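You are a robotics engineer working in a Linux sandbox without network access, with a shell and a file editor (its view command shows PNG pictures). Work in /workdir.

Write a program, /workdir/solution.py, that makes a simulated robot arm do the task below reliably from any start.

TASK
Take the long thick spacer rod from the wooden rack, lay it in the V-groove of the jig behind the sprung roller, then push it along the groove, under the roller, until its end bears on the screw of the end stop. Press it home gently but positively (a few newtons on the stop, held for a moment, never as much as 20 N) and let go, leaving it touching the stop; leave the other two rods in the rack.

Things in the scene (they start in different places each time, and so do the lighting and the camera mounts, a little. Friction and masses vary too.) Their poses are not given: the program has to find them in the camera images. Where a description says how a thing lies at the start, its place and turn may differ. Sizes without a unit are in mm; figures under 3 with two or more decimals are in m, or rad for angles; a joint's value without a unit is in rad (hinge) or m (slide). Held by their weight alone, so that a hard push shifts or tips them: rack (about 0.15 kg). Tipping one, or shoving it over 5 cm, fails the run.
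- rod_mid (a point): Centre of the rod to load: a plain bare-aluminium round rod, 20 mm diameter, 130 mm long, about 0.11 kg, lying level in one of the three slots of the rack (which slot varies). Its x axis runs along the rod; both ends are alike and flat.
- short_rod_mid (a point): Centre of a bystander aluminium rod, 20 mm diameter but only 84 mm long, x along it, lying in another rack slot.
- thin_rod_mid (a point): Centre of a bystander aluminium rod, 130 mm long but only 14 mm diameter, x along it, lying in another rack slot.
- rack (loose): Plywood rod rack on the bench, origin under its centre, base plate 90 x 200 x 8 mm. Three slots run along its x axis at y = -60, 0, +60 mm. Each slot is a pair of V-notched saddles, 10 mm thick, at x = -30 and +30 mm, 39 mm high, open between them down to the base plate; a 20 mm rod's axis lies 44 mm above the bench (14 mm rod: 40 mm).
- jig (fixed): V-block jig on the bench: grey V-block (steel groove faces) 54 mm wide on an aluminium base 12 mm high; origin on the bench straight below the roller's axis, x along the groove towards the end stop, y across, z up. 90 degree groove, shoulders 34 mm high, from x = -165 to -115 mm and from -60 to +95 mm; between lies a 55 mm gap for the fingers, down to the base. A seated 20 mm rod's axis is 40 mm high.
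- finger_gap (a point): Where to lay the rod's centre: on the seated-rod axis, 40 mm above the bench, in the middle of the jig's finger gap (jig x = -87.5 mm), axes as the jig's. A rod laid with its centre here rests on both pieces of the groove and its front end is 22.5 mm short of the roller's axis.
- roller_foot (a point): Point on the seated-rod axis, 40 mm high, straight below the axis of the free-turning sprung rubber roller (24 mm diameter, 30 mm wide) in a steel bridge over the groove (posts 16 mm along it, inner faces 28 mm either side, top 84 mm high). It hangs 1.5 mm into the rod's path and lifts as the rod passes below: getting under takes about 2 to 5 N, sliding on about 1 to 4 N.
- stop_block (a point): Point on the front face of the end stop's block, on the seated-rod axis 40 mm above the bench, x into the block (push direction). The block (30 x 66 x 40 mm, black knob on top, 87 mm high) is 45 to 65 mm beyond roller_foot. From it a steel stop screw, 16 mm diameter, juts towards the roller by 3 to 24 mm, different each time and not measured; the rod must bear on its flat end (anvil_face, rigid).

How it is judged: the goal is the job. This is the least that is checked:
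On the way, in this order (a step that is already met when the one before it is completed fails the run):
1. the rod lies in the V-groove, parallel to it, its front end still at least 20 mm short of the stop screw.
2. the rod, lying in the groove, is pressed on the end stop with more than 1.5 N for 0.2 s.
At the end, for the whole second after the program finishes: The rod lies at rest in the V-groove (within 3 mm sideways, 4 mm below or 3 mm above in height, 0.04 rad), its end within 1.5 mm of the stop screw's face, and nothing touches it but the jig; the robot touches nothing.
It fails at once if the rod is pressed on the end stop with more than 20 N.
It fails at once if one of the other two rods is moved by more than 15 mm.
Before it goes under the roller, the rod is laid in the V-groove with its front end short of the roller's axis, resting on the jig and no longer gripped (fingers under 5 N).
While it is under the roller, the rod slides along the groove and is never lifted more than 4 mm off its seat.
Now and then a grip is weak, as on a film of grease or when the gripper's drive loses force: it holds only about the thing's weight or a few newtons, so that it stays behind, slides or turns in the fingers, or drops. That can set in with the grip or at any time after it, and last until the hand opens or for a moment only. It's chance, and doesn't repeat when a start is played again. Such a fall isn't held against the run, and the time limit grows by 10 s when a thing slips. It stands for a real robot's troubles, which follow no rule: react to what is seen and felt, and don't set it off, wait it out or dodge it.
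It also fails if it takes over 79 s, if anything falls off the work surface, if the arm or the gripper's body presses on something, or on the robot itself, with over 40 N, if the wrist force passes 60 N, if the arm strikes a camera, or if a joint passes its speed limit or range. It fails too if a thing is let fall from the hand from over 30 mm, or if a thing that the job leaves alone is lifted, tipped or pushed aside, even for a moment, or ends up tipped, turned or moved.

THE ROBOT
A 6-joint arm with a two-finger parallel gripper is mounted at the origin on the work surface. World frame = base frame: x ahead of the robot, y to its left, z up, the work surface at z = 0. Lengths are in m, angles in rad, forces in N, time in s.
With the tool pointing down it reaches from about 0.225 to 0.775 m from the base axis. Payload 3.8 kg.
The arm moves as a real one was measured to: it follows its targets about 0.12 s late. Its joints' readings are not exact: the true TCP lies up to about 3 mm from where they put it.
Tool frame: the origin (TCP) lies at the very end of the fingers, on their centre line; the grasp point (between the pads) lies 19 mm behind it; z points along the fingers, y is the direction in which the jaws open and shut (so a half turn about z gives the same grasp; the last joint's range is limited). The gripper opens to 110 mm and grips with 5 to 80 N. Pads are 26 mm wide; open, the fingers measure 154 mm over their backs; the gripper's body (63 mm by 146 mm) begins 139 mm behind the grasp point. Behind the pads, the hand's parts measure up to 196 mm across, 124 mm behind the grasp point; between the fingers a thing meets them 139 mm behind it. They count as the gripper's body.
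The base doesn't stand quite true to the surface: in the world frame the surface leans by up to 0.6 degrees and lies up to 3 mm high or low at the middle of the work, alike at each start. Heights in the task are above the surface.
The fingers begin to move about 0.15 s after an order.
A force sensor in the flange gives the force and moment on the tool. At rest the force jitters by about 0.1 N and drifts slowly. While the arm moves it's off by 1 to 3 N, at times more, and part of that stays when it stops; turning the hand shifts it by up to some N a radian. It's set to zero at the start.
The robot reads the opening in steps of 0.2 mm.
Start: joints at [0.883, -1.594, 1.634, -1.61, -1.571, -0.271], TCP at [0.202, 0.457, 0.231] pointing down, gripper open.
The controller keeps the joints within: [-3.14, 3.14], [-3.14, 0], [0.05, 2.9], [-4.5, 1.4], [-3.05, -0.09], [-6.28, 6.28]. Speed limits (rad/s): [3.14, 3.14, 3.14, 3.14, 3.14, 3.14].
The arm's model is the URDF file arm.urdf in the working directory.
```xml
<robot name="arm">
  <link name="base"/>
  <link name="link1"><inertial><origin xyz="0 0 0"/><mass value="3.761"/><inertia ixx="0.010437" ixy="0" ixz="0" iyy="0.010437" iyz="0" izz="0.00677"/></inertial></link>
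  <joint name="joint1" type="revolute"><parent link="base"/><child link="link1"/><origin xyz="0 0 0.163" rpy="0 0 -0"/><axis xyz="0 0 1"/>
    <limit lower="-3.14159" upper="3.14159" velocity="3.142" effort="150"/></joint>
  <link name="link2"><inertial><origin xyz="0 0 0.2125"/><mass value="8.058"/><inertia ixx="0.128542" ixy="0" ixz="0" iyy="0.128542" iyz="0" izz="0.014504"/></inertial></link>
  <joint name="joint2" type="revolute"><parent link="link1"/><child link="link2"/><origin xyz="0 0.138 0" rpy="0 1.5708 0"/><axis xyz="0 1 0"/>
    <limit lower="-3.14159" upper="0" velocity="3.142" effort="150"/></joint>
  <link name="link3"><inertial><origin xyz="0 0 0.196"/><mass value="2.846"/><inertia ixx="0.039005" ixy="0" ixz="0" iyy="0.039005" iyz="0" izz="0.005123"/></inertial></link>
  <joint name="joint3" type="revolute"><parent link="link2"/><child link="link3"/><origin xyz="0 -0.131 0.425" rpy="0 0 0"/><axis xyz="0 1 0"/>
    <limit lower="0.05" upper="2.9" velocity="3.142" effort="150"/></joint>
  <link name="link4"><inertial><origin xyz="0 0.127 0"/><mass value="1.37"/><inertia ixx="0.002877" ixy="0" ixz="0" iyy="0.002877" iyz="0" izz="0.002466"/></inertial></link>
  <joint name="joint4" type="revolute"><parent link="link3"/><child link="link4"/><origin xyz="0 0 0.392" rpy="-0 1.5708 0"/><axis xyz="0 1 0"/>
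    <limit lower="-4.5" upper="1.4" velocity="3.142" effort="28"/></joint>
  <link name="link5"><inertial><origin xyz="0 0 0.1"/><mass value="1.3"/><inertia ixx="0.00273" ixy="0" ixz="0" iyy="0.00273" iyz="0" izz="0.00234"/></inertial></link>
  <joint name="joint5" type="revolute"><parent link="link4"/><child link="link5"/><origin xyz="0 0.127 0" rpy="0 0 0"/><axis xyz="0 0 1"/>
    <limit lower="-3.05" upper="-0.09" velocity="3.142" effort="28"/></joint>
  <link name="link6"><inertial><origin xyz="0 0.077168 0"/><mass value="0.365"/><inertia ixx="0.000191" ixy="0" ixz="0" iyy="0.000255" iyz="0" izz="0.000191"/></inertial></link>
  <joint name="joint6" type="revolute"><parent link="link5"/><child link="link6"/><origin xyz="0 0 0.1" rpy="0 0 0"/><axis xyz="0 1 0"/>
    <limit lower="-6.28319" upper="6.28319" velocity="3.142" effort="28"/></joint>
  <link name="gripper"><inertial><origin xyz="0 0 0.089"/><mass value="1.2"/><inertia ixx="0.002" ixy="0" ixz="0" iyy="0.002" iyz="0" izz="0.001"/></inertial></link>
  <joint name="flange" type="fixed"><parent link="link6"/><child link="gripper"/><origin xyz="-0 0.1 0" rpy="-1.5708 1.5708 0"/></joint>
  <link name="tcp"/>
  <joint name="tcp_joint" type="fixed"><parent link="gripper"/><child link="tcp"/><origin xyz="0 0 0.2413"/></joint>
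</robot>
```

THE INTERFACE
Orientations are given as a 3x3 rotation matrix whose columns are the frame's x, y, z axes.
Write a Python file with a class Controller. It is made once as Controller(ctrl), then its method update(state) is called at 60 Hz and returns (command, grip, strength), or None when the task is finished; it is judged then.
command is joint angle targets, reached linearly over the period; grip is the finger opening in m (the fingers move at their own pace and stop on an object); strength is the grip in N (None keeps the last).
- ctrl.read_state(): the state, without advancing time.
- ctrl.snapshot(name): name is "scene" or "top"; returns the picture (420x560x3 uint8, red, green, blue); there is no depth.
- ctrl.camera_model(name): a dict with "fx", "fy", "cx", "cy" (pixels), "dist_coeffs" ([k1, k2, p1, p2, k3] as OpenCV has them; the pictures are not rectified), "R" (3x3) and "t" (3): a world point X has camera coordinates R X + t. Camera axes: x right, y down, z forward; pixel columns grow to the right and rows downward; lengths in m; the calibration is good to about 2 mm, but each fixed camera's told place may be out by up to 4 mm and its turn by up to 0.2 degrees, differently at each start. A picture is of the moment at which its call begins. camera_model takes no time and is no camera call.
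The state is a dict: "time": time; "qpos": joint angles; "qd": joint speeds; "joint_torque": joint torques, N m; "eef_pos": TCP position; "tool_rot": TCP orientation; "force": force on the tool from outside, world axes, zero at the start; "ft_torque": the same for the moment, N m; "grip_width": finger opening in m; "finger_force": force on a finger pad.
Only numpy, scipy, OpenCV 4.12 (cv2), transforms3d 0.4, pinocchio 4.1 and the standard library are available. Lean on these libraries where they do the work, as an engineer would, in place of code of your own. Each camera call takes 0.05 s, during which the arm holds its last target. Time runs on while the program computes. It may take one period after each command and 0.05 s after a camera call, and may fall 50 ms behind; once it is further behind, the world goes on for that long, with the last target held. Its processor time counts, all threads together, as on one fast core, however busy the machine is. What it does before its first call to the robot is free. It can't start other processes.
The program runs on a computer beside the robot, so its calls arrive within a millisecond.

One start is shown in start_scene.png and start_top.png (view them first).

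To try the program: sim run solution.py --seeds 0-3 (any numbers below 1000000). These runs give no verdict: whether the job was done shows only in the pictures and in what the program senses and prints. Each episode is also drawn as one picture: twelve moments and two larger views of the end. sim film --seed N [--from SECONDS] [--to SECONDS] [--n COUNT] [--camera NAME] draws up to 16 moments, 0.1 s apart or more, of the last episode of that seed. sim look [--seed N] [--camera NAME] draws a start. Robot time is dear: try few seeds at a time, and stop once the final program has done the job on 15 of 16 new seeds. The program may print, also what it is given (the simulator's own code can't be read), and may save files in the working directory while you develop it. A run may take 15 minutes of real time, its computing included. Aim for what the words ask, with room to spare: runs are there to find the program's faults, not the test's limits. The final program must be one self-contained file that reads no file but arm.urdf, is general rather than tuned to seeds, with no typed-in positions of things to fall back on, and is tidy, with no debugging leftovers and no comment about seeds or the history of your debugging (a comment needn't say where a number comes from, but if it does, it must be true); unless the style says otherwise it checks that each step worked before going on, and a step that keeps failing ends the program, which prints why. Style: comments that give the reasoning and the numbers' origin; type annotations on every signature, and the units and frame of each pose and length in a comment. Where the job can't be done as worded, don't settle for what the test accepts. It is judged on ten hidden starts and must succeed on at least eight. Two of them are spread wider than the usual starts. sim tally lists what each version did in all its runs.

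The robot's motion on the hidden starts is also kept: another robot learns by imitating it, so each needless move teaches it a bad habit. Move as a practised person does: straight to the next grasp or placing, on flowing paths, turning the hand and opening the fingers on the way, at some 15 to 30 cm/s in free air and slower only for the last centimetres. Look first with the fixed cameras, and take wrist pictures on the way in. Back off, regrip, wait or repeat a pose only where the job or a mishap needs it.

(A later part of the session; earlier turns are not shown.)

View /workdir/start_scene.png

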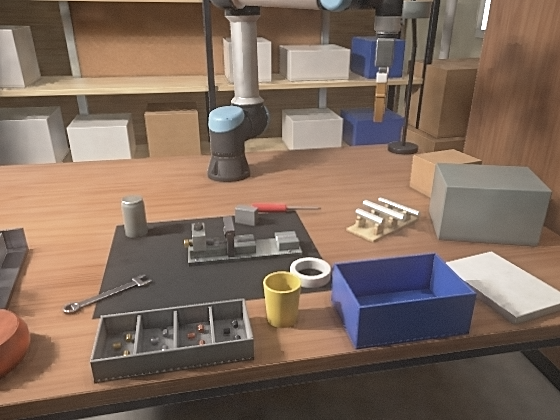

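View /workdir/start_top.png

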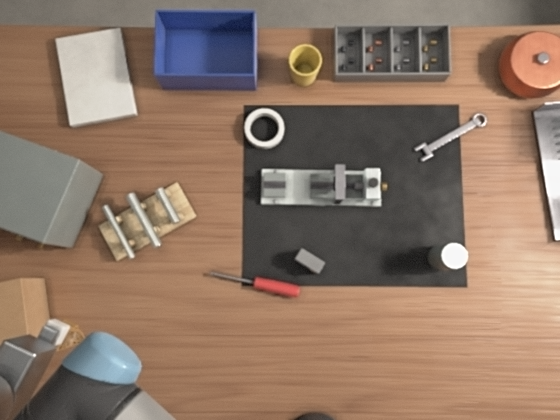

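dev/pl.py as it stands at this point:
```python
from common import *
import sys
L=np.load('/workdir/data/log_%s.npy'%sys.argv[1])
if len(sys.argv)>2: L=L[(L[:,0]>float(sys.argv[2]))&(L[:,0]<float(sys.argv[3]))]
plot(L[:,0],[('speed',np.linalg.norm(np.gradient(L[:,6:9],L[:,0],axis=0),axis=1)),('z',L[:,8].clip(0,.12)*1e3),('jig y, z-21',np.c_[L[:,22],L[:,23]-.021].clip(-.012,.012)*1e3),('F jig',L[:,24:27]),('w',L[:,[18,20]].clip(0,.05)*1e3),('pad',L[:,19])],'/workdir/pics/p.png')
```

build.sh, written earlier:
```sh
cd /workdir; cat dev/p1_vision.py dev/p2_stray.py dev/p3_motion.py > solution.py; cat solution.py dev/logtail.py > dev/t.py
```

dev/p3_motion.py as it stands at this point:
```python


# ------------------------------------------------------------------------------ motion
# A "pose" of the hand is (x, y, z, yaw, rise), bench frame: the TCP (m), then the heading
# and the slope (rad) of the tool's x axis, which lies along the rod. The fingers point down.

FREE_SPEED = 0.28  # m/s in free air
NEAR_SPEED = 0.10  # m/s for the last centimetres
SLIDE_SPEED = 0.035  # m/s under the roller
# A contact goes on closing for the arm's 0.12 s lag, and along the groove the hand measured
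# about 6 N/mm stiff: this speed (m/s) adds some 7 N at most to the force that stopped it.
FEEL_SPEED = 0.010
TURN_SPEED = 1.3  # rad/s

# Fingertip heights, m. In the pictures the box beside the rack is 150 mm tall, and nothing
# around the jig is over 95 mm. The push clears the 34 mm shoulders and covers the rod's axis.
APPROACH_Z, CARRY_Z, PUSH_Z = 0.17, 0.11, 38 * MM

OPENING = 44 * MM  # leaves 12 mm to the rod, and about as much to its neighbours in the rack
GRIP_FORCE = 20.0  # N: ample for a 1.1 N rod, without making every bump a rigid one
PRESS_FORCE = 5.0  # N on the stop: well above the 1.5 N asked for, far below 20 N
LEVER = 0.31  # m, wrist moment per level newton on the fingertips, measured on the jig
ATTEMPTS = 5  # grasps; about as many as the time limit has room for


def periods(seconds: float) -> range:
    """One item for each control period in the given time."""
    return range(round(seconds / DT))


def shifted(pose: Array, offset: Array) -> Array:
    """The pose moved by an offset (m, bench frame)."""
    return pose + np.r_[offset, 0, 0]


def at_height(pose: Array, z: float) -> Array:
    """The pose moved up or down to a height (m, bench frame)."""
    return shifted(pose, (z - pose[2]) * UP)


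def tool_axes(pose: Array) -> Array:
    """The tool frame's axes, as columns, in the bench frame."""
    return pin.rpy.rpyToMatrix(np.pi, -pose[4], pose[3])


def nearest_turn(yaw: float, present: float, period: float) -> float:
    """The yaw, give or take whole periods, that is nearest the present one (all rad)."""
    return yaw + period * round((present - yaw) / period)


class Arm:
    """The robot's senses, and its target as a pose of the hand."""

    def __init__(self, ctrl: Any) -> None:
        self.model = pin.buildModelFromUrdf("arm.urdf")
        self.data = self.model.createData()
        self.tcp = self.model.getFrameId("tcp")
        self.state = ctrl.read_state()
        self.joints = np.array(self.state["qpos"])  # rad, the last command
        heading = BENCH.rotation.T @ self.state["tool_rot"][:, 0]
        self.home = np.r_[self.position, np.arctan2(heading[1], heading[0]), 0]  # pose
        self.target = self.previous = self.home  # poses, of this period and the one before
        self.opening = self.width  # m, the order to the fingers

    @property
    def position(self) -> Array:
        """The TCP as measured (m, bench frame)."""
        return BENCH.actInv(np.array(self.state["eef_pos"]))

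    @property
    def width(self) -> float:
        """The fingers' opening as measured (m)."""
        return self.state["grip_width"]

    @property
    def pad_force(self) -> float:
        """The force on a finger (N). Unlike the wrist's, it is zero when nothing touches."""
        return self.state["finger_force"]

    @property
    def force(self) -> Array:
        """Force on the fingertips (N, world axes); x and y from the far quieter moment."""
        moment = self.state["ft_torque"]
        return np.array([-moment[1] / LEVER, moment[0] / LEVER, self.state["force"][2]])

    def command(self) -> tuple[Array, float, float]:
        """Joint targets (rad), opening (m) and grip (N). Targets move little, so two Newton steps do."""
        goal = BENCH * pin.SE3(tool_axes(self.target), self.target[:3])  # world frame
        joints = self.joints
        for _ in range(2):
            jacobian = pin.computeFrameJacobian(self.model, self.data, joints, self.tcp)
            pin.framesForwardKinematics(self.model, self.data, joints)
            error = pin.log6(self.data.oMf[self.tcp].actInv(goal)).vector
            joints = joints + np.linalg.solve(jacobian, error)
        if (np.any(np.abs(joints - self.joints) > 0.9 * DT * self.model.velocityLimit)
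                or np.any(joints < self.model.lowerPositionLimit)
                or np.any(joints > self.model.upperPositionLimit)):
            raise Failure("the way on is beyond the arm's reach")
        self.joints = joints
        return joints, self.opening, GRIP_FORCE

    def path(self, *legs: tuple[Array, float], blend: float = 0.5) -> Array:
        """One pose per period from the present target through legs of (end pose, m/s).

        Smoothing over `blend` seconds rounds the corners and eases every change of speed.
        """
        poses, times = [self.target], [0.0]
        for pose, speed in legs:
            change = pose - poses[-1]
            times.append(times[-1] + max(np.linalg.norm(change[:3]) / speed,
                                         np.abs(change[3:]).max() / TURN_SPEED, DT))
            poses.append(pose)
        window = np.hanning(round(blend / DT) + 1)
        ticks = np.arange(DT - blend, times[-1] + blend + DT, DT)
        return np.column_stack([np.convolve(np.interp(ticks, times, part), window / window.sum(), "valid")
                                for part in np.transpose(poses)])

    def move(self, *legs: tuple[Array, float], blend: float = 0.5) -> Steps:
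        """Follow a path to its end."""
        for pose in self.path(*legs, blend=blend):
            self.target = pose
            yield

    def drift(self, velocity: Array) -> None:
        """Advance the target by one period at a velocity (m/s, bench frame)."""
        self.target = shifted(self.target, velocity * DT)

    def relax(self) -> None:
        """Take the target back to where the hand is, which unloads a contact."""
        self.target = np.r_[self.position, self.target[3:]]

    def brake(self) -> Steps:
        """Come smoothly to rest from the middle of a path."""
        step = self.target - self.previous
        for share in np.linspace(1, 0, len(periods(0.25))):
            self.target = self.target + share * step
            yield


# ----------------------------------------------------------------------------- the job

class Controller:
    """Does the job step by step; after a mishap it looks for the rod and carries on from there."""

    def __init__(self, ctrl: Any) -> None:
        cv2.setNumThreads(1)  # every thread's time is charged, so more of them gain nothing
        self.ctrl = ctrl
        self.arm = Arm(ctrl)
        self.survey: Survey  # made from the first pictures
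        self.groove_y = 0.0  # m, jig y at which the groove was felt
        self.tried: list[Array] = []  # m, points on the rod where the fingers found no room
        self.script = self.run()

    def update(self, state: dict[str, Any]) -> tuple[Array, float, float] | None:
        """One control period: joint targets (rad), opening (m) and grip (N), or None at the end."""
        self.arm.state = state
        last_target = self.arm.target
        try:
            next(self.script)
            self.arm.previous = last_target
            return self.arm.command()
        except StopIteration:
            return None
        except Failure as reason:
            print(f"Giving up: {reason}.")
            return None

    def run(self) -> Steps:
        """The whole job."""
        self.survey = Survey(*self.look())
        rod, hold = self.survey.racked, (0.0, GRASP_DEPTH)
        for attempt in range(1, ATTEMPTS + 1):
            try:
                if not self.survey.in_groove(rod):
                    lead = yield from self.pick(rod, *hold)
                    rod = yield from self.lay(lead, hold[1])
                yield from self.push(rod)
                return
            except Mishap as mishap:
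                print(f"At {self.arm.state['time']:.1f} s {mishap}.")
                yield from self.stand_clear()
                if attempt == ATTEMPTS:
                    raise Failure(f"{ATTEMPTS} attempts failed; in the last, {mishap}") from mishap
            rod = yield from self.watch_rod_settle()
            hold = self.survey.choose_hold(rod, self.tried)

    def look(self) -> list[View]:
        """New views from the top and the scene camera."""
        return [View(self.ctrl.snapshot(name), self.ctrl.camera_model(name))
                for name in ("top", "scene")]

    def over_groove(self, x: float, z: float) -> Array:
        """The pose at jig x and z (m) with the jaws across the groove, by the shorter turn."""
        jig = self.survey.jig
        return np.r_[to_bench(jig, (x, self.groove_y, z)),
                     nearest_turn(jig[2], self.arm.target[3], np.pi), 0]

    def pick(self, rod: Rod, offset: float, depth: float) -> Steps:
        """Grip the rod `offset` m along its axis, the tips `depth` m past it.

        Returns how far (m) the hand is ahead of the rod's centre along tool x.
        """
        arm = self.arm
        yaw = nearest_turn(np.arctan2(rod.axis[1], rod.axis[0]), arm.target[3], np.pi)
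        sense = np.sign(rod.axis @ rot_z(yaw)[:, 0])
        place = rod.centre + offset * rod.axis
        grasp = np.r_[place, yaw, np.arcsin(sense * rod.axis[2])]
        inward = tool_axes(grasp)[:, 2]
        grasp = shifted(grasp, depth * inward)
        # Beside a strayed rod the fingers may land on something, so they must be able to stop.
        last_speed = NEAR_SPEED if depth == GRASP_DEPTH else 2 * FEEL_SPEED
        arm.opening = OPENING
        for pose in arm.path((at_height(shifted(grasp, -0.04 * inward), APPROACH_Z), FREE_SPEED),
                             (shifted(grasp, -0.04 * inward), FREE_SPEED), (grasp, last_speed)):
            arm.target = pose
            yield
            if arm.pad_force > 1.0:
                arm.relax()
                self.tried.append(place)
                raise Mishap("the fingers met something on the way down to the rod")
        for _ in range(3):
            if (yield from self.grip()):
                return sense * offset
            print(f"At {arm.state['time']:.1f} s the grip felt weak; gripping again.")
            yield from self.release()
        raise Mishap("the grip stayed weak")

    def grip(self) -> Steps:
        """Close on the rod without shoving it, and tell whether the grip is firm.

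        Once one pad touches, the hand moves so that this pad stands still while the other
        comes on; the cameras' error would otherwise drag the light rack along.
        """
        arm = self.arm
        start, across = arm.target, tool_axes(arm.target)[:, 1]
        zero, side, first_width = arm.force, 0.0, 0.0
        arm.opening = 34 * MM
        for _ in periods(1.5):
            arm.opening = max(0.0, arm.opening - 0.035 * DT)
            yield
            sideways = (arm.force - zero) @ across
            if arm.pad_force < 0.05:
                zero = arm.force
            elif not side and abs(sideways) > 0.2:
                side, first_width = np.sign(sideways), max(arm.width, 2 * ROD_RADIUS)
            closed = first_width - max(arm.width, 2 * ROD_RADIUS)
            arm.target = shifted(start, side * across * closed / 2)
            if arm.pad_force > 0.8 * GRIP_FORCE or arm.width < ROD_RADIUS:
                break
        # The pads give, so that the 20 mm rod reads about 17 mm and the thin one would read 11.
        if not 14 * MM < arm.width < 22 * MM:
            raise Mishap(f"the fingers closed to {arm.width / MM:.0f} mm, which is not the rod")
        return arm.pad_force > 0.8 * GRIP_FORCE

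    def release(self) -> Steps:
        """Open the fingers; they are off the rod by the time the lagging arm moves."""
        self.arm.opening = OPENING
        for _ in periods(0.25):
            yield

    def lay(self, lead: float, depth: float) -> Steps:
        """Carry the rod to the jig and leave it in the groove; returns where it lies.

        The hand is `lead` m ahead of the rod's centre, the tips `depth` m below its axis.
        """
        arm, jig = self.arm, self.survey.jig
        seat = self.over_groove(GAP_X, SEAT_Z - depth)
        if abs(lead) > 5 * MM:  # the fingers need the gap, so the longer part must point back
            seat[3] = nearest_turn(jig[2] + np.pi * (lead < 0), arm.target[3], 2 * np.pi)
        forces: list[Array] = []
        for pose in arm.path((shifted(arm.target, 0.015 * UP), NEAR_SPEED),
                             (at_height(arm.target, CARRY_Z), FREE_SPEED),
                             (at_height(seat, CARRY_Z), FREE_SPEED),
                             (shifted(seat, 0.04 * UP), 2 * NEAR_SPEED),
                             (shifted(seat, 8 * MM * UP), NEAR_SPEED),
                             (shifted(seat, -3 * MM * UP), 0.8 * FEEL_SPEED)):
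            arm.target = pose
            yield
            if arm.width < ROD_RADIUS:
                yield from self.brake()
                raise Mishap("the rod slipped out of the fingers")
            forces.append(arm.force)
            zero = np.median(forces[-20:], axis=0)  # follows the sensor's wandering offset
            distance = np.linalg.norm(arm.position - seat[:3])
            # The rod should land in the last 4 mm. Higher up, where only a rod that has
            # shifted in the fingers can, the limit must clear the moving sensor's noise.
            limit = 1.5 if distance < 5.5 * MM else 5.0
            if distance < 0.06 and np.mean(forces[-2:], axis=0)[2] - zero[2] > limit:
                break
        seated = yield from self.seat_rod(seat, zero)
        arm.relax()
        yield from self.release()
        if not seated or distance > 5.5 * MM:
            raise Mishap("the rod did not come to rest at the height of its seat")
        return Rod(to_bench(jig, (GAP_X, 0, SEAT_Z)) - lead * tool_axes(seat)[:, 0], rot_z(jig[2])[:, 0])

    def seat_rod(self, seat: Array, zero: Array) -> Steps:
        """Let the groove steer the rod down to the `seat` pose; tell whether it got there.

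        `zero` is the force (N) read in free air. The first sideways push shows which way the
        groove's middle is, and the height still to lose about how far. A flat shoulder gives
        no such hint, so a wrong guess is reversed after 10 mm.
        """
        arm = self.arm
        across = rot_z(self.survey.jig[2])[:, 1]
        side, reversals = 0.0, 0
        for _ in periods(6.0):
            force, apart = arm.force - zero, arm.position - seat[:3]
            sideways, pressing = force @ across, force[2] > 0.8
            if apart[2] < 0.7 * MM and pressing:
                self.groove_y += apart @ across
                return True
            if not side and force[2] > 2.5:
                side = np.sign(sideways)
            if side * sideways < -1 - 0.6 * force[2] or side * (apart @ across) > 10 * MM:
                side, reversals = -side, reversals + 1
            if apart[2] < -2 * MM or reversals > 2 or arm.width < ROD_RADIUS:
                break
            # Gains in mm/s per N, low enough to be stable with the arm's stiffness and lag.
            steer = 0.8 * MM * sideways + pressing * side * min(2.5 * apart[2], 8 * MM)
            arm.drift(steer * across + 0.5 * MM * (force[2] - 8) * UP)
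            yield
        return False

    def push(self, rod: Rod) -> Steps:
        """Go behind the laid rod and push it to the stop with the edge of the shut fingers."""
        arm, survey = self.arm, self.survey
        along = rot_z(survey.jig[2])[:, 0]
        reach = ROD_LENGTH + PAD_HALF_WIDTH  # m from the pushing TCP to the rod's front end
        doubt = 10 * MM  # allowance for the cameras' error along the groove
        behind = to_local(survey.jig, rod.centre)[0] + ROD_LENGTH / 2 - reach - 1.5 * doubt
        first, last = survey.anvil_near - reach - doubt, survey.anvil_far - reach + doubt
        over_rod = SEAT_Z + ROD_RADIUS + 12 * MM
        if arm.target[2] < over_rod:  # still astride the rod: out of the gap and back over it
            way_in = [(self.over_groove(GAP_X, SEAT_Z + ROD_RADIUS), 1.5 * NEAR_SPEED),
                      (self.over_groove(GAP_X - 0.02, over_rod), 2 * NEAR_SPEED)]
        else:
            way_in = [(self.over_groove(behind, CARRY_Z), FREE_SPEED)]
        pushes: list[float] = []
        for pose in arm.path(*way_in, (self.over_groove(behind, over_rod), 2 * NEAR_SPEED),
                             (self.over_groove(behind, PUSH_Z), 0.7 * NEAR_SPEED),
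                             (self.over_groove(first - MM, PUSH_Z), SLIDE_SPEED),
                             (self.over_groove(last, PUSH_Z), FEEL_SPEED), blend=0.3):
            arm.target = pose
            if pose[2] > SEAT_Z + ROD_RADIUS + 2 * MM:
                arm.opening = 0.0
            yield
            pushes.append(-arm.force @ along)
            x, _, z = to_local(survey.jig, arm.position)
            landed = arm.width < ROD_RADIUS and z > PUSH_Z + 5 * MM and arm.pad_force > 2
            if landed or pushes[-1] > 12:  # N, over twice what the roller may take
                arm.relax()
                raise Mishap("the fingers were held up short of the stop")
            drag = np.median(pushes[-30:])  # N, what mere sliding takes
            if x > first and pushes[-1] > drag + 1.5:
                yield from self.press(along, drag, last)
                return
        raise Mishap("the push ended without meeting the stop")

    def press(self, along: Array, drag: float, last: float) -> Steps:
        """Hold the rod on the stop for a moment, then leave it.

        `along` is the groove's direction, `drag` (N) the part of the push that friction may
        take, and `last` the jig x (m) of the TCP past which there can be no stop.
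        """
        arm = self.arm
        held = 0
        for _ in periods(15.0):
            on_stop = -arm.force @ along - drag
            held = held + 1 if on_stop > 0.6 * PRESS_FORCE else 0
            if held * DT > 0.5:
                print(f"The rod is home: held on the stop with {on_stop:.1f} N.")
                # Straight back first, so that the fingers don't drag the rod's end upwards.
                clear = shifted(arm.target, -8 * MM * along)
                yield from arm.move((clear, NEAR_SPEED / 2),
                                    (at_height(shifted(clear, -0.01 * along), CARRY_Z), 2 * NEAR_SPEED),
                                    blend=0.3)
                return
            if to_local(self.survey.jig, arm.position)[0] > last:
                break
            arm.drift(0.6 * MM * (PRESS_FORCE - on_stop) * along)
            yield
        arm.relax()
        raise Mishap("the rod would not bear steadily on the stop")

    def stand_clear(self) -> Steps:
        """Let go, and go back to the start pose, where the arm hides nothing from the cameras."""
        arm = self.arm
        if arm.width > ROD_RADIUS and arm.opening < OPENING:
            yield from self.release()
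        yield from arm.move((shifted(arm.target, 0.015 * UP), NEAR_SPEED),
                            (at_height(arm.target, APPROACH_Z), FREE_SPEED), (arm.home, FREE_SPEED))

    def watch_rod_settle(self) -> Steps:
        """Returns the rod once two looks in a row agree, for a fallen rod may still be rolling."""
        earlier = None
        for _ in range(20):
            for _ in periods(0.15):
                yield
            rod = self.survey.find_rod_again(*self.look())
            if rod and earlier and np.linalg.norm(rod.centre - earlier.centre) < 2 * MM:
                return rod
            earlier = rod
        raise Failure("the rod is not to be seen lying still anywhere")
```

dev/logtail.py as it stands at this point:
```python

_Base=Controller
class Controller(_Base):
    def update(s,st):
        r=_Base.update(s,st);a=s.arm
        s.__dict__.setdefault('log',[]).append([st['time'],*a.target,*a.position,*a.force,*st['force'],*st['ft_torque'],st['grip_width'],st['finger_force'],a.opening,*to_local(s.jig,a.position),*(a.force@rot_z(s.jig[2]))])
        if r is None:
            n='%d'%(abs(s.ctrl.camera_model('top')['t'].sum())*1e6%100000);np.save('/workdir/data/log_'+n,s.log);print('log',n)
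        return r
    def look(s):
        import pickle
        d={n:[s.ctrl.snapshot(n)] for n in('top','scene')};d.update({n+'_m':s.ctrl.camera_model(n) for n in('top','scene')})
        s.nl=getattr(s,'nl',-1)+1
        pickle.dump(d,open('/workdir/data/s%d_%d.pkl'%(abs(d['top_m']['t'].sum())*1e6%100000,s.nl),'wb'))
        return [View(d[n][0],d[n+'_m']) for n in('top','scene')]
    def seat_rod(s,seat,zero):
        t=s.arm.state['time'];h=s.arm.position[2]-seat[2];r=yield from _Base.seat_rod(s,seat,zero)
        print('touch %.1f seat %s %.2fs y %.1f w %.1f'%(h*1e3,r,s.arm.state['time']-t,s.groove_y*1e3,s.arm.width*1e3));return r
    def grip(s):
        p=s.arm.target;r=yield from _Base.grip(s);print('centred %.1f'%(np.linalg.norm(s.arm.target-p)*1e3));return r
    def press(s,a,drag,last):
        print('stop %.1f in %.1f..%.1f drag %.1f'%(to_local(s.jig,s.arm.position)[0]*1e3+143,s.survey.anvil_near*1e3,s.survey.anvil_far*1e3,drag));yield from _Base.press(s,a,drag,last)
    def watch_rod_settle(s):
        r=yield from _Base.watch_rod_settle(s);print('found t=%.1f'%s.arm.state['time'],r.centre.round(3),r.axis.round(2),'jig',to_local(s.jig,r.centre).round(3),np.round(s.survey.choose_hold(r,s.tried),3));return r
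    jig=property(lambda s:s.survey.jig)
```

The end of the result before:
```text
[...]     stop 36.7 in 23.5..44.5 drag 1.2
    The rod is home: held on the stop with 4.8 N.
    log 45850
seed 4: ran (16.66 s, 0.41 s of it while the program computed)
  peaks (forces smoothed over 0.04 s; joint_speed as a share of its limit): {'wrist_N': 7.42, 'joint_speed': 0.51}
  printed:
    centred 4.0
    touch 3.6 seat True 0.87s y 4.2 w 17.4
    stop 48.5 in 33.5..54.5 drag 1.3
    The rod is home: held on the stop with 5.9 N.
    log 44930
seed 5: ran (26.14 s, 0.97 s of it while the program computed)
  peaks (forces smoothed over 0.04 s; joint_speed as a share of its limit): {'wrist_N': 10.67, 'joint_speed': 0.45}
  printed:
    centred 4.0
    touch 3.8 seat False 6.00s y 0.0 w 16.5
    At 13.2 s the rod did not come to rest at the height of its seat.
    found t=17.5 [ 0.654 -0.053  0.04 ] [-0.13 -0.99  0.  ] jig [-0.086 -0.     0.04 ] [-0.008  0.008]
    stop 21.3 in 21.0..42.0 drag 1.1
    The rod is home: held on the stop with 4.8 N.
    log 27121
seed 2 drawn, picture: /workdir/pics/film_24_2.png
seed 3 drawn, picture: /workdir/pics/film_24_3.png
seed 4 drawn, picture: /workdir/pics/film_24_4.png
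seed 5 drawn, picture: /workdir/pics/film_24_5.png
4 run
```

```bash
cd /workdir/dev; python3 pl.py 45850 2 8.5; cp ../pics/p.png ../pics/p2.png; python3 pl.py 27121 2 14
```

View /workdir/pics/p.png

View /workdir/pics/p2.png

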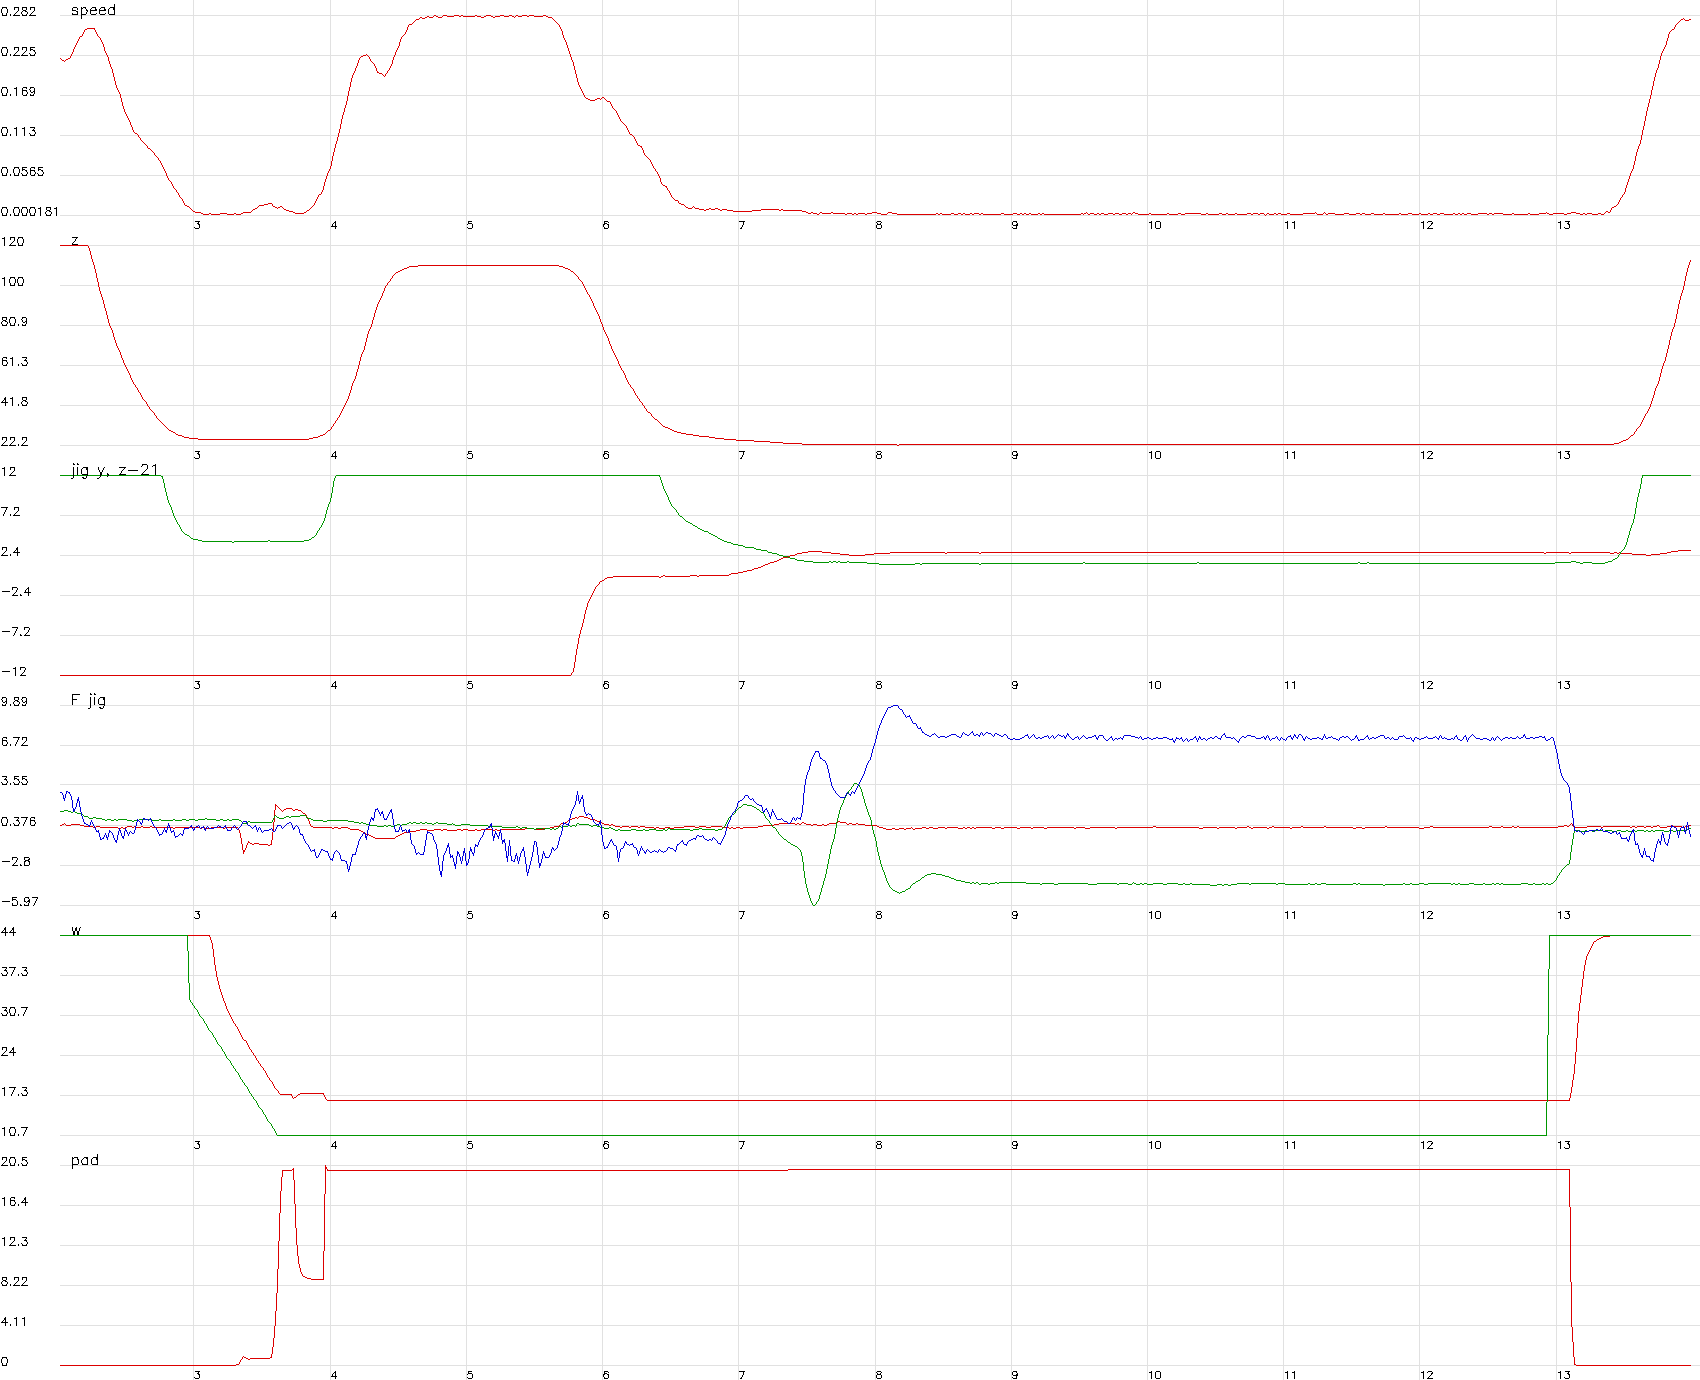

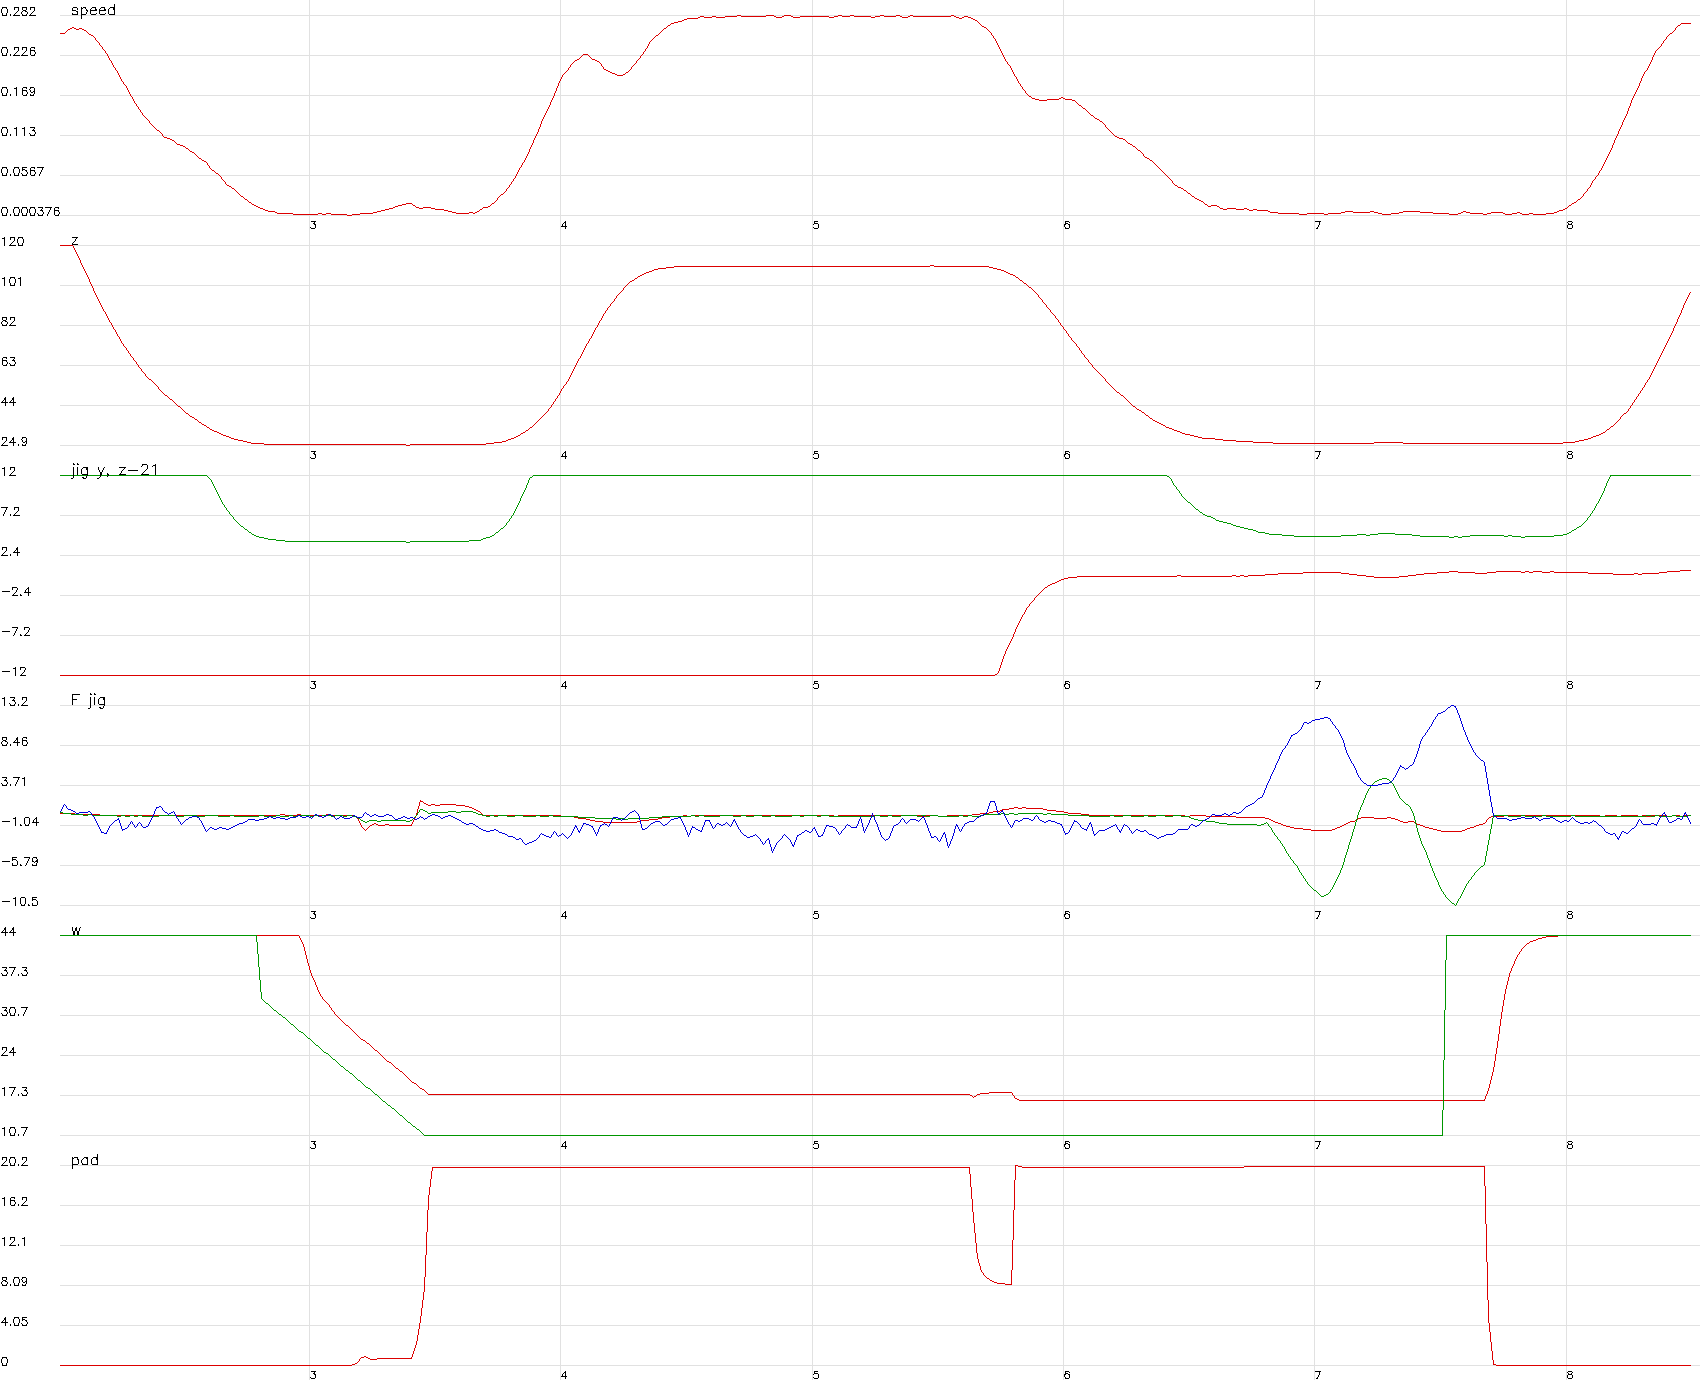

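```bash
cd /workdir; python3 - <<'E'
s=open('dev/p3_motion.py').read()
def rep(a,b):
    global s
    assert s.count(a)==1,a
    s=s.replace(a,b)
rep('''        # The pads give, so that the 20 mm rod reads about 17 mm and the thin one would read 11.
''','''        arm.opening = 0.0  # so that the fingers snap shut, and tell, if the rod is lost
        # The pads give, so that the 20 mm rod reads about 17 mm and the thin one would read 11.
''')
a=s.index("        forces: list[Array] = []\n");b=s.index("    def push(self")
s=s[:a]+'''        poses = arm.path((shifted(arm.target, 0.015 * UP), NEAR_SPEED),
                         (at_height(arm.target, CARRY_Z), FREE_SPEED),
                         (at_height(seat, CARRY_Z), FREE_SPEED),
                         (shifted(seat, 0.04 * UP), 2 * NEAR_SPEED),
                         (shifted(seat, 7 * MM * UP), NEAR_SPEED),
                         (shifted(seat, -6 * MM * UP), 0.8 * FEEL_SPEED))
        zero = yield from self.carry(poses, seat, depth)
        seated = yield from self.seat_rod(seat, zero)
        arm.relax()
        yield from self.release()
        if not seated:
            raise Mishap("the rod could not be felt to settle in the groove")
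        return Rod(to_bench(jig, (GAP_X, 0, SEAT_Z)) - lead * tool_axes(seat)[:, 0], rot_z(jig[2])[:, 0])

    def carry(self, poses: Array, seat: Array, depth: float) -> Steps:
        """Follow the poses until the rod lands near the `seat` pose; returns the idle force (N).

        Once the grip has been felt to falter, the rod may hang up to `depth` m lower in the
        fingers, so the hand slows down that much sooner.
        """
        arm = self.arm
        forces: list[Array] = []
        progress, faltered, first_width = 0.0, False, arm.width
        while progress < len(poses) - 1:
            step = poses[int(progress) + 1] - poses[int(progress)]
            arm.target = poses[int(progress)] + progress % 1 * step
            yield
            if arm.width < ROD_RADIUS:
                yield from arm.brake()
                raise Mishap("the rod slipped out of the fingers")
            faltered |= arm.pad_force < 0.7 * GRIP_FORCE or arm.width < first_width - MM
            forces.append(arm.force)
            zero = np.median(forces[-24:], axis=0)  # follows the sensor's wandering offset
            distance = np.linalg.norm(arm.target[:3] - seat[:3])
            # The rod should land in the last 4 mm. Higher up, the limit (N) must clear the
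            # noise of the moving sensor.
            limit = 1.5 if distance < 5 * MM else 4.5
            if distance < 0.045 and np.mean(forces[-2:], axis=0)[2] - zero[2] > limit:
                break
            speed = np.linalg.norm(step[:3]) / DT
            wary_speed = 2 * FEEL_SPEED + 5 * max(0.0, distance - depth)
            progress += wary_speed / speed if faltered and speed > wary_speed else 1
        return zero

    def seat_rod(self, seat: Array, zero: Array) -> Steps:
        """Let the groove steer the rod down to the `seat` pose; tell whether it got there.

        `zero` is the force (N) read in free air. The first sideways push shows which way the
        groove's middle is; a flat shoulder gives no such hint, so a wrong guess is reversed
        after 10 mm. The rod is in when it is down at the seat's height or, should it have
        slid in the fingers, when the far flank pushes back harder than friction could.
        """
        arm = self.arm
        across = rot_z(self.survey.jig[2])[:, 1]
        side = 0.0
        for _ in periods(8.0):
            force, apart = arm.force - zero, arm.position - seat[:3]
            sideways, pressing = force @ across, force[2] > 0.8
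            if (pressing and apart[2] < MM) or (force[2] > 3 and -side * sideways > 1 + 0.6 * force[2]):
                self.groove_y += apart @ across
                return True
            if apart[2] < -5 * MM or arm.width < ROD_RADIUS:
                break
            if not side and force[2] > 2.5:
                side = np.sign(sideways)
            if side * (apart @ across) > 10 * MM:
                side = -side
            # Aim at 8 N downwards. The gains, in mm/s per N, are low enough for the arm's lag.
            steer = 0.8 * MM * sideways + 6 * MM * side * pressing
            arm.drift(steer * across + 0.5 * MM * (force[2] - 8) * UP)
            yield
        return False

'''+s[b:]
open('dev/p3_motion.py','w').write(s)
t=open('dev/logtail.py').read().replace("np.linalg.norm(s.arm.target-p)*1e3","(s.arm.target-p)[1]*1e3")
t=t.replace("print('log',n)","L=np.array(s.log);k=(L[:,20]==0)&(L[:,18]>.012)&(L[:,18]<.02)&(L[:,19]<14)&(L[:,19]>1);print('log',n,'weak',L[k,0][[0,-1]].round(2) if k.any() else '-')")
open('dev/logtail.py','w').write(t)
E
sh dev/build.sh; sim run dev/t.py --seeds 6-11 | grep -v drawn
```

```text
seed 6: ran (15.52 s, 0.38 s of it while the program computed)
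  peaks (forces smoothed over 0.04 s; joint_speed as a share of its limit): {'wrist_N': 7.07, 'joint_speed': 0.24}
  printed:
    centred 4.6
    touch 1.1 seat True 0.03s y 0.2 w 17.4
    stop 53.1 in 41.0..62.0 drag 0.2
    The rod is home: held on the stop with 5.9 N.
    log 25960 weak -
seed 7: ran (15.79 s, 0.39 s of it while the program computed)
  peaks (forces smoothed over 0.04 s; joint_speed as a share of its limit): {'wrist_N': 7.26, 'joint_speed': 0.29}
  printed:
    centred 3.7
    touch 2.5 seat True 0.48s y 2.3 w 17.4
    stop 42.2 in 28.0..49.0 drag 0.9
    The rod is home: held on the stop with 5.9 N.
    log 17506 weak -
seed 8: ran (14.26 s, 0.41 s of it while the program computed)
  peaks (forces smoothed over 0.04 s; joint_speed as a share of its limit): {'wrist_N': 7.29, 'joint_speed': 0.51}
  printed:
    centred 1.4
    touch 0.1 seat True 0.00s y -0.1 w 17.4
    stop 38.8 in 39.0..60.0 drag 1.0
    The rod is home: held on the stop with 5.8 N.
    log 14785 weak -
seed 9: ran (15.25 s, 0.37 s of it while the program computed)
  peaks (forces smoothed over 0.04 s; joint_speed as a share of its limit): {'wrist_N': 8.45, 'joint_speed': 0.29}
  printed:
    centred -0.4
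    touch 3.6 seat True 0.70s y -2.8 w 16.5
    stop 37.5 in 35.5..56.5 drag 1.1
    The rod is home: held on the stop with 5.1 N.
    log 55415 weak [3.68 3.88]
seed 10: ran (15.0 s, 0.33 s of it while the program computed)
  peaks (forces smoothed over 0.04 s; joint_speed as a share of its limit): {'wrist_N': 7.16, 'joint_speed': 0.43}
  printed:
    centred 2.2
    touch 0.3 seat True 0.00s y 0.0 w 17.4
    stop 39.5 in 31.5..52.5 drag 1.1
    The rod is home: held on the stop with 5.9 N.
    log 22772 weak -
seed 11: ran (15.36 s, 0.38 s of it while the program computed)
  peaks (forces smoothed over 0.04 s; joint_speed as a share of its limit): {'wrist_N': 7.85, 'joint_speed': 0.47}
  printed:
    centred 2.3
    touch 3.4 seat True 0.70s y 3.5 w 17.4
    stop 39.5 in 24.0..45.0 drag 1.1
    The rod is home: held on the stop with 5.8 N.
    log 62028 weak -
6 run
```

```bash
cd /workdir; cat > dev/droptail.py <<'E'
_Log=Controller
class Controller(_Log):
    n=None
    def carry(s,poses,seat,depth):
        if s.n is None:
            d=np.r_[0,np.cumsum(np.linalg.norm(np.diff(poses[:,:3],axis=0),axis=1))]
            s.n=-int(np.searchsorted(d,FRAC*d[-1]))
        return (yield from _Log.carry(s,poses,seat,depth))
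    def update(s,st):
        r=_Log.update(s,st)
        if s.n is not None and r is not None:
            s.n+=1
            if 0<s.n<(9 if FRAC>.03 else 25): r=(r[0],.022,r[2])
        return r
E
cat > dev/drop.sh <<'E'
cd /workdir; (cat dev/t.py dev/droptail.py; echo FRAC=$2) > dev/d.py; sim run dev/d.py --seeds $1 | grep -v '^1 run'
E
sh dev/drop.sh 12 0.01; sh dev/drop.sh 13 0.16; sh dev/drop.sh 14 0.35; sh dev/drop.sh 15 0.55; sh dev/drop.sh 16 0.72
```

```text
seed 12: ran (24.54 s, 0.88 s of it while the program computed)
  peaks (forces smoothed over 0.04 s; joint_speed as a share of its limit): {'wrist_N': 8.31, 'joint_speed': 0.52}
  printed:
    centred 0.7
    At 5.2 s the rod slipped out of the fingers.
    found t=8.5 [0.497 0.094 0.044] [ 0.99 -0.13  0.  ] jig [-0.278 -0.005  0.044] [0.003 0.019]
    centred 0.1
    touch 0.5 seat True 0.00s y 0.1 w 17.4
    stop 48.4 in 29.0..50.0 drag 1.1
    The rod is home: held on the stop with 5.9 N.
    log 25901 weak [4.49 4.49]
seed 12 drawn, picture: /workdir/pics/film_31_12.png
seed 13: ran (26.0 s, 1.12 s of it while the program computed)
  peaks (forces smoothed over 0.04 s; joint_speed as a share of its limit): {'wrist_N': 6.94, 'joint_speed': 0.45}
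  printed:
    centred 0.4
    At 5.1 s the rod slipped out of the fingers.
    found t=8.6 [0.51  0.092 0.01 ] [-0.79  0.62  0.  ] jig [-0.183 -0.156  0.01 ] [0.    0.008]
    centred 0.4
    touch 0.7 seat True 0.00s y -0.1 w 17.4
    stop 41.4 in 22.0..43.0 drag 1.0
    The rod is home: held on the stop with 5.9 N.
    log 55593 weak [4.67 4.67]
seed 13 drawn, picture: /workdir/pics/film_32_13.png
seed 14: ran (26.2 s, 1.12 s of it while the program computed)
  peaks (forces smoothed over 0.04 s; joint_speed as a share of its limit): {'wrist_N': 10.65, 'joint_speed': 0.31}
  printed:
    centred 0.4
    At 5.2 s the rod slipped out of the fingers.
    found t=8.7 [0.598 0.228 0.01 ] [-0.99  0.14  0.  ] jig [-0.28   0.007  0.01 ] [0.    0.008]
    centred 0.0
    touch 4.7 seat True 0.80s y 3.5 w 16.5
    stop 46.2 in 34.5..55.5 drag 0.9
    The rod is home: held on the stop with 4.9 N.
    log 15237 weak [ 4.76 16.08]
seed 14 drawn, picture: /workdir/pics/film_33_14.png
seed 15: ran (29.92 s, 1.24 s of it while the program computed)
  peaks (forces smoothed over 0.04 s; joint_speed as a share of its limit): {'wrist_N': 6.74, 'joint_speed': 0.44}
  printed:
    centred 1.3
    At 5.9 s the rod slipped out of the fingers.
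    found t=10.1 [0.652 0.    0.027] [0.58 0.8  0.15] jig [-0.162 -0.053  0.027] [0.032 0.008]
    centred -0.3
    touch 6.3 seat True 1.00s y 2.0 w 17.4
    stop 42.1 in 32.5..53.5 drag 1.4
    The rod is home: held on the stop with 5.8 N.
    log 43464 weak [5.49 5.49]
seed 15 drawn, picture: /workdir/pics/film_34_15.png
seed 16: ran (18.94 s, 0.99 s of it while the program computed)
  peaks (forces smoothed over 0.04 s; joint_speed as a share of its limit): {'wrist_N': 7.57, 'joint_speed': 0.28}
  printed:
    centred 3.0
    At 6.3 s the rod slipped out of the fingers.
    found t=10.1 [ 0.518 -0.043  0.04 ] [-0.1 -1.   0. ] jig [-0.097 -0.     0.04 ] [0.    0.008]
    stop 33.1 in 34.0..55.0 drag 1.2
    The rod is home: held on the stop with 5.9 N.
    log 62154 weak [5.83 5.83]
seed 16 drawn, picture: /workdir/pics/film_35_16.png
```

View /workdir/pics/film_34_15.png

```bash
cd /workdir; sh dev/drop.sh 17 0.07; sh dev/drop.sh 18 0.12; sh dev/drop.sh 19 0.2; sh dev/drop.sh 20 0.45; sh dev/drop.sh 21 0.5;  sh dev/drop.sh 22 0.6
```

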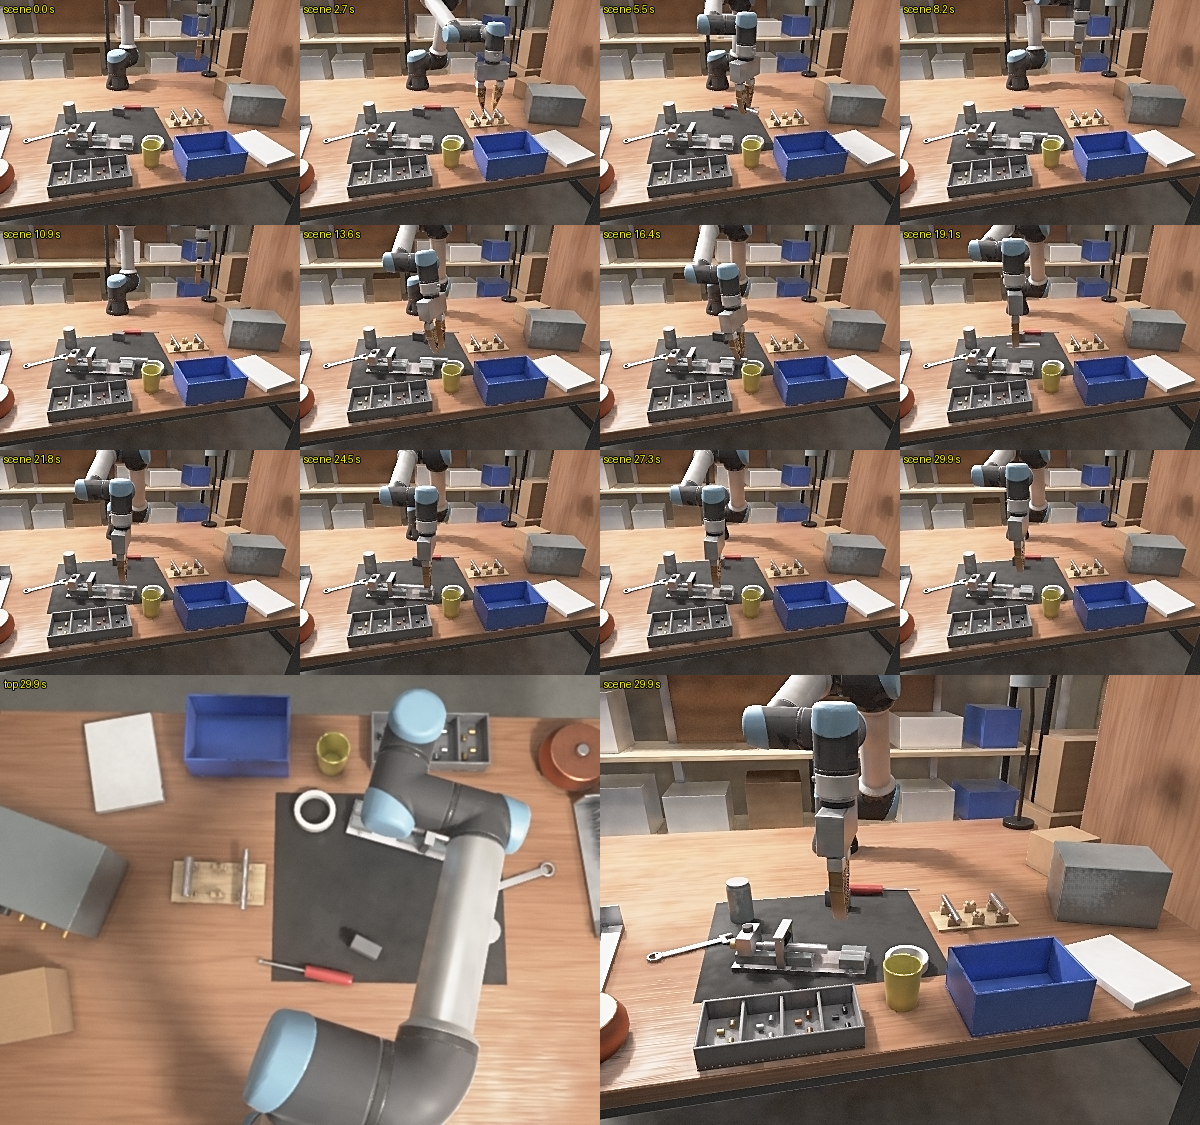

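```text
seed 17: ran (23.97 s, 0.97 s of it while the program computed)
  peaks (forces smoothed over 0.04 s; joint_speed as a share of its limit): {'wrist_N': 7.14, 'joint_speed': 0.34}
  printed:
    centred 1.3
    At 5.0 s the rod slipped out of the fingers.
    found t=8.2 [0.505 0.134 0.044] [ 0.97 -0.23  0.  ] jig [-0.237 -0.127  0.044] [-0.004  0.019]
    centred 0.7
    touch 2.9 seat True 0.62s y 3.1 w 17.4
    stop 41.3 in 25.5..46.5 drag 1.4
    The rod is home: held on the stop with 5.9 N.
    log 43061 weak [4.57 4.57]
seed 17 drawn, picture: /workdir/pics/film_36_17.png
seed 18: ran (33.17 s, 1.59 s of it while the program computed)
  peaks (forces smoothed over 0.04 s; joint_speed as a share of its limit): {'wrist_N': 8.13, 'joint_speed': 0.44}
  printed:
    centred 1.3
    At 4.7 s the rod slipped out of the fingers.
    found t=7.5 [0.513 0.33  0.01 ] [0.98 0.22 0.  ] jig [-0.355 -0.036  0.01 ] [0.056 0.008]
    centred 0.0
    touch -5.9 seat False 0.00s y 0.0 w 17.2
    At 18.0 s the rod could not be felt to settle in the groove.
    found t=22.0 [0.495 0.119 0.04 ] [-0.25 -0.97  0.  ] jig [-0.146 -0.     0.04 ] [0.048 0.008]
    stop 52.1 in 41.0..62.0 drag 1.1
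    The rod is home: held on the stop with 5.9 N.
    log 36068 weak [4.23 4.23]
seed 18 drawn, picture: /workdir/pics/film_37_18.png
seed 19: ran (35.2 s, 2.05 s of it while the program computed)
  peaks (forces smoothed over 0.04 s; joint_speed as a share of its limit): {'wrist_N': 7.25, 'joint_speed': 0.44}
  printed:
    centred 0.0
    At 5.4 s the rod slipped out of the fingers.
    found t=8.8 [0.584 0.243 0.02 ] [0.92 0.32 0.23] jig [-0.413 -0.069  0.02 ] [-0.048  0.008]
    At 13.6 s the fingers met something on the way down to the rod.
    found t=17.1 [0.584 0.244 0.02 ] [0.92 0.32 0.23] jig [-0.413 -0.069  0.02 ] [-0.032  0.008]
    centred 0.0
    touch 6.4 seat True 1.13s y -3.0 w 17.4
    stop 36.1 in 27.5..48.5 drag 1.2
    The rod is home: held on the stop with 5.8 N.
    log 39604 weak [4.97 4.97]
seed 19 drawn, picture: /workdir/pics/film_38_19.png
seed 20: ran (26.09 s, 1.02 s of it while the program computed)
  peaks (forces smoothed over 0.04 s; joint_speed as a share of its limit): {'wrist_N': 7.44, 'joint_speed': 0.54}
  printed:
    centred 4.6
    At 5.7 s the rod slipped out of the fingers.
    found t=9.4 [0.604 0.053 0.01 ] [0.65 0.76 0.  ] jig [-0.231  0.014  0.01 ] [0.    0.008]
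    centred 2.1
    touch 0.5 seat True 0.00s y 0.1 w 17.4
    stop 40.5 in 30.5..51.5 drag 1.0
    The rod is home: held on the stop with 5.9 N.
    log 28917 weak [5.25 5.25]
seed 20 drawn, picture: /workdir/pics/film_39_20.png
seed 21: ran (27.41 s, 1.23 s of it while the program computed)
  peaks (forces smoothed over 0.04 s; joint_speed as a share of its limit): {'wrist_N': 7.48, 'joint_speed': 0.57}
  printed:
    centred -0.7
    At 5.8 s the rod slipped out of the fingers.
    found t=9.7 [0.425 0.077 0.01 ] [0.77 0.64 0.  ] jig [-0.246 -0.116  0.01 ] [0.    0.008]
    centred -0.1
    touch 0.3 seat True 0.00s y -0.1 w 17.4
    stop 55.6 in 34.5..55.5 drag 1.0
    The rod is home: held on the stop with 5.8 N.
    log 36050 weak [5.34 5.34]
seed 21 drawn, picture: /workdir/pics/film_40_21.png
seed 22: ran (24.87 s, 1.07 s of it while the program computed)
  peaks (forces smoothed over 0.04 s; joint_speed as a share of its limit): {'wrist_N': 7.37, 'joint_speed': 0.41}
  printed:
    centred 0.9
    At 5.5 s the rod slipped out of the fingers.
    found t=9.3 [0.381 0.133 0.01 ] [0.47 0.88 0.  ] jig [-0.284 -0.181  0.01 ] [0.    0.008]
    centred -0.2
    touch 2.2 seat True 0.32s y 1.5 w 17.4
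    stop 31.2 in 31.0..52.0 drag 1.1
    The rod is home: held on the stop with 5.8 N.
    log 23664 weak [5.11 5.11]
seed 22 drawn, picture: /workdir/pics/film_41_22.png
```

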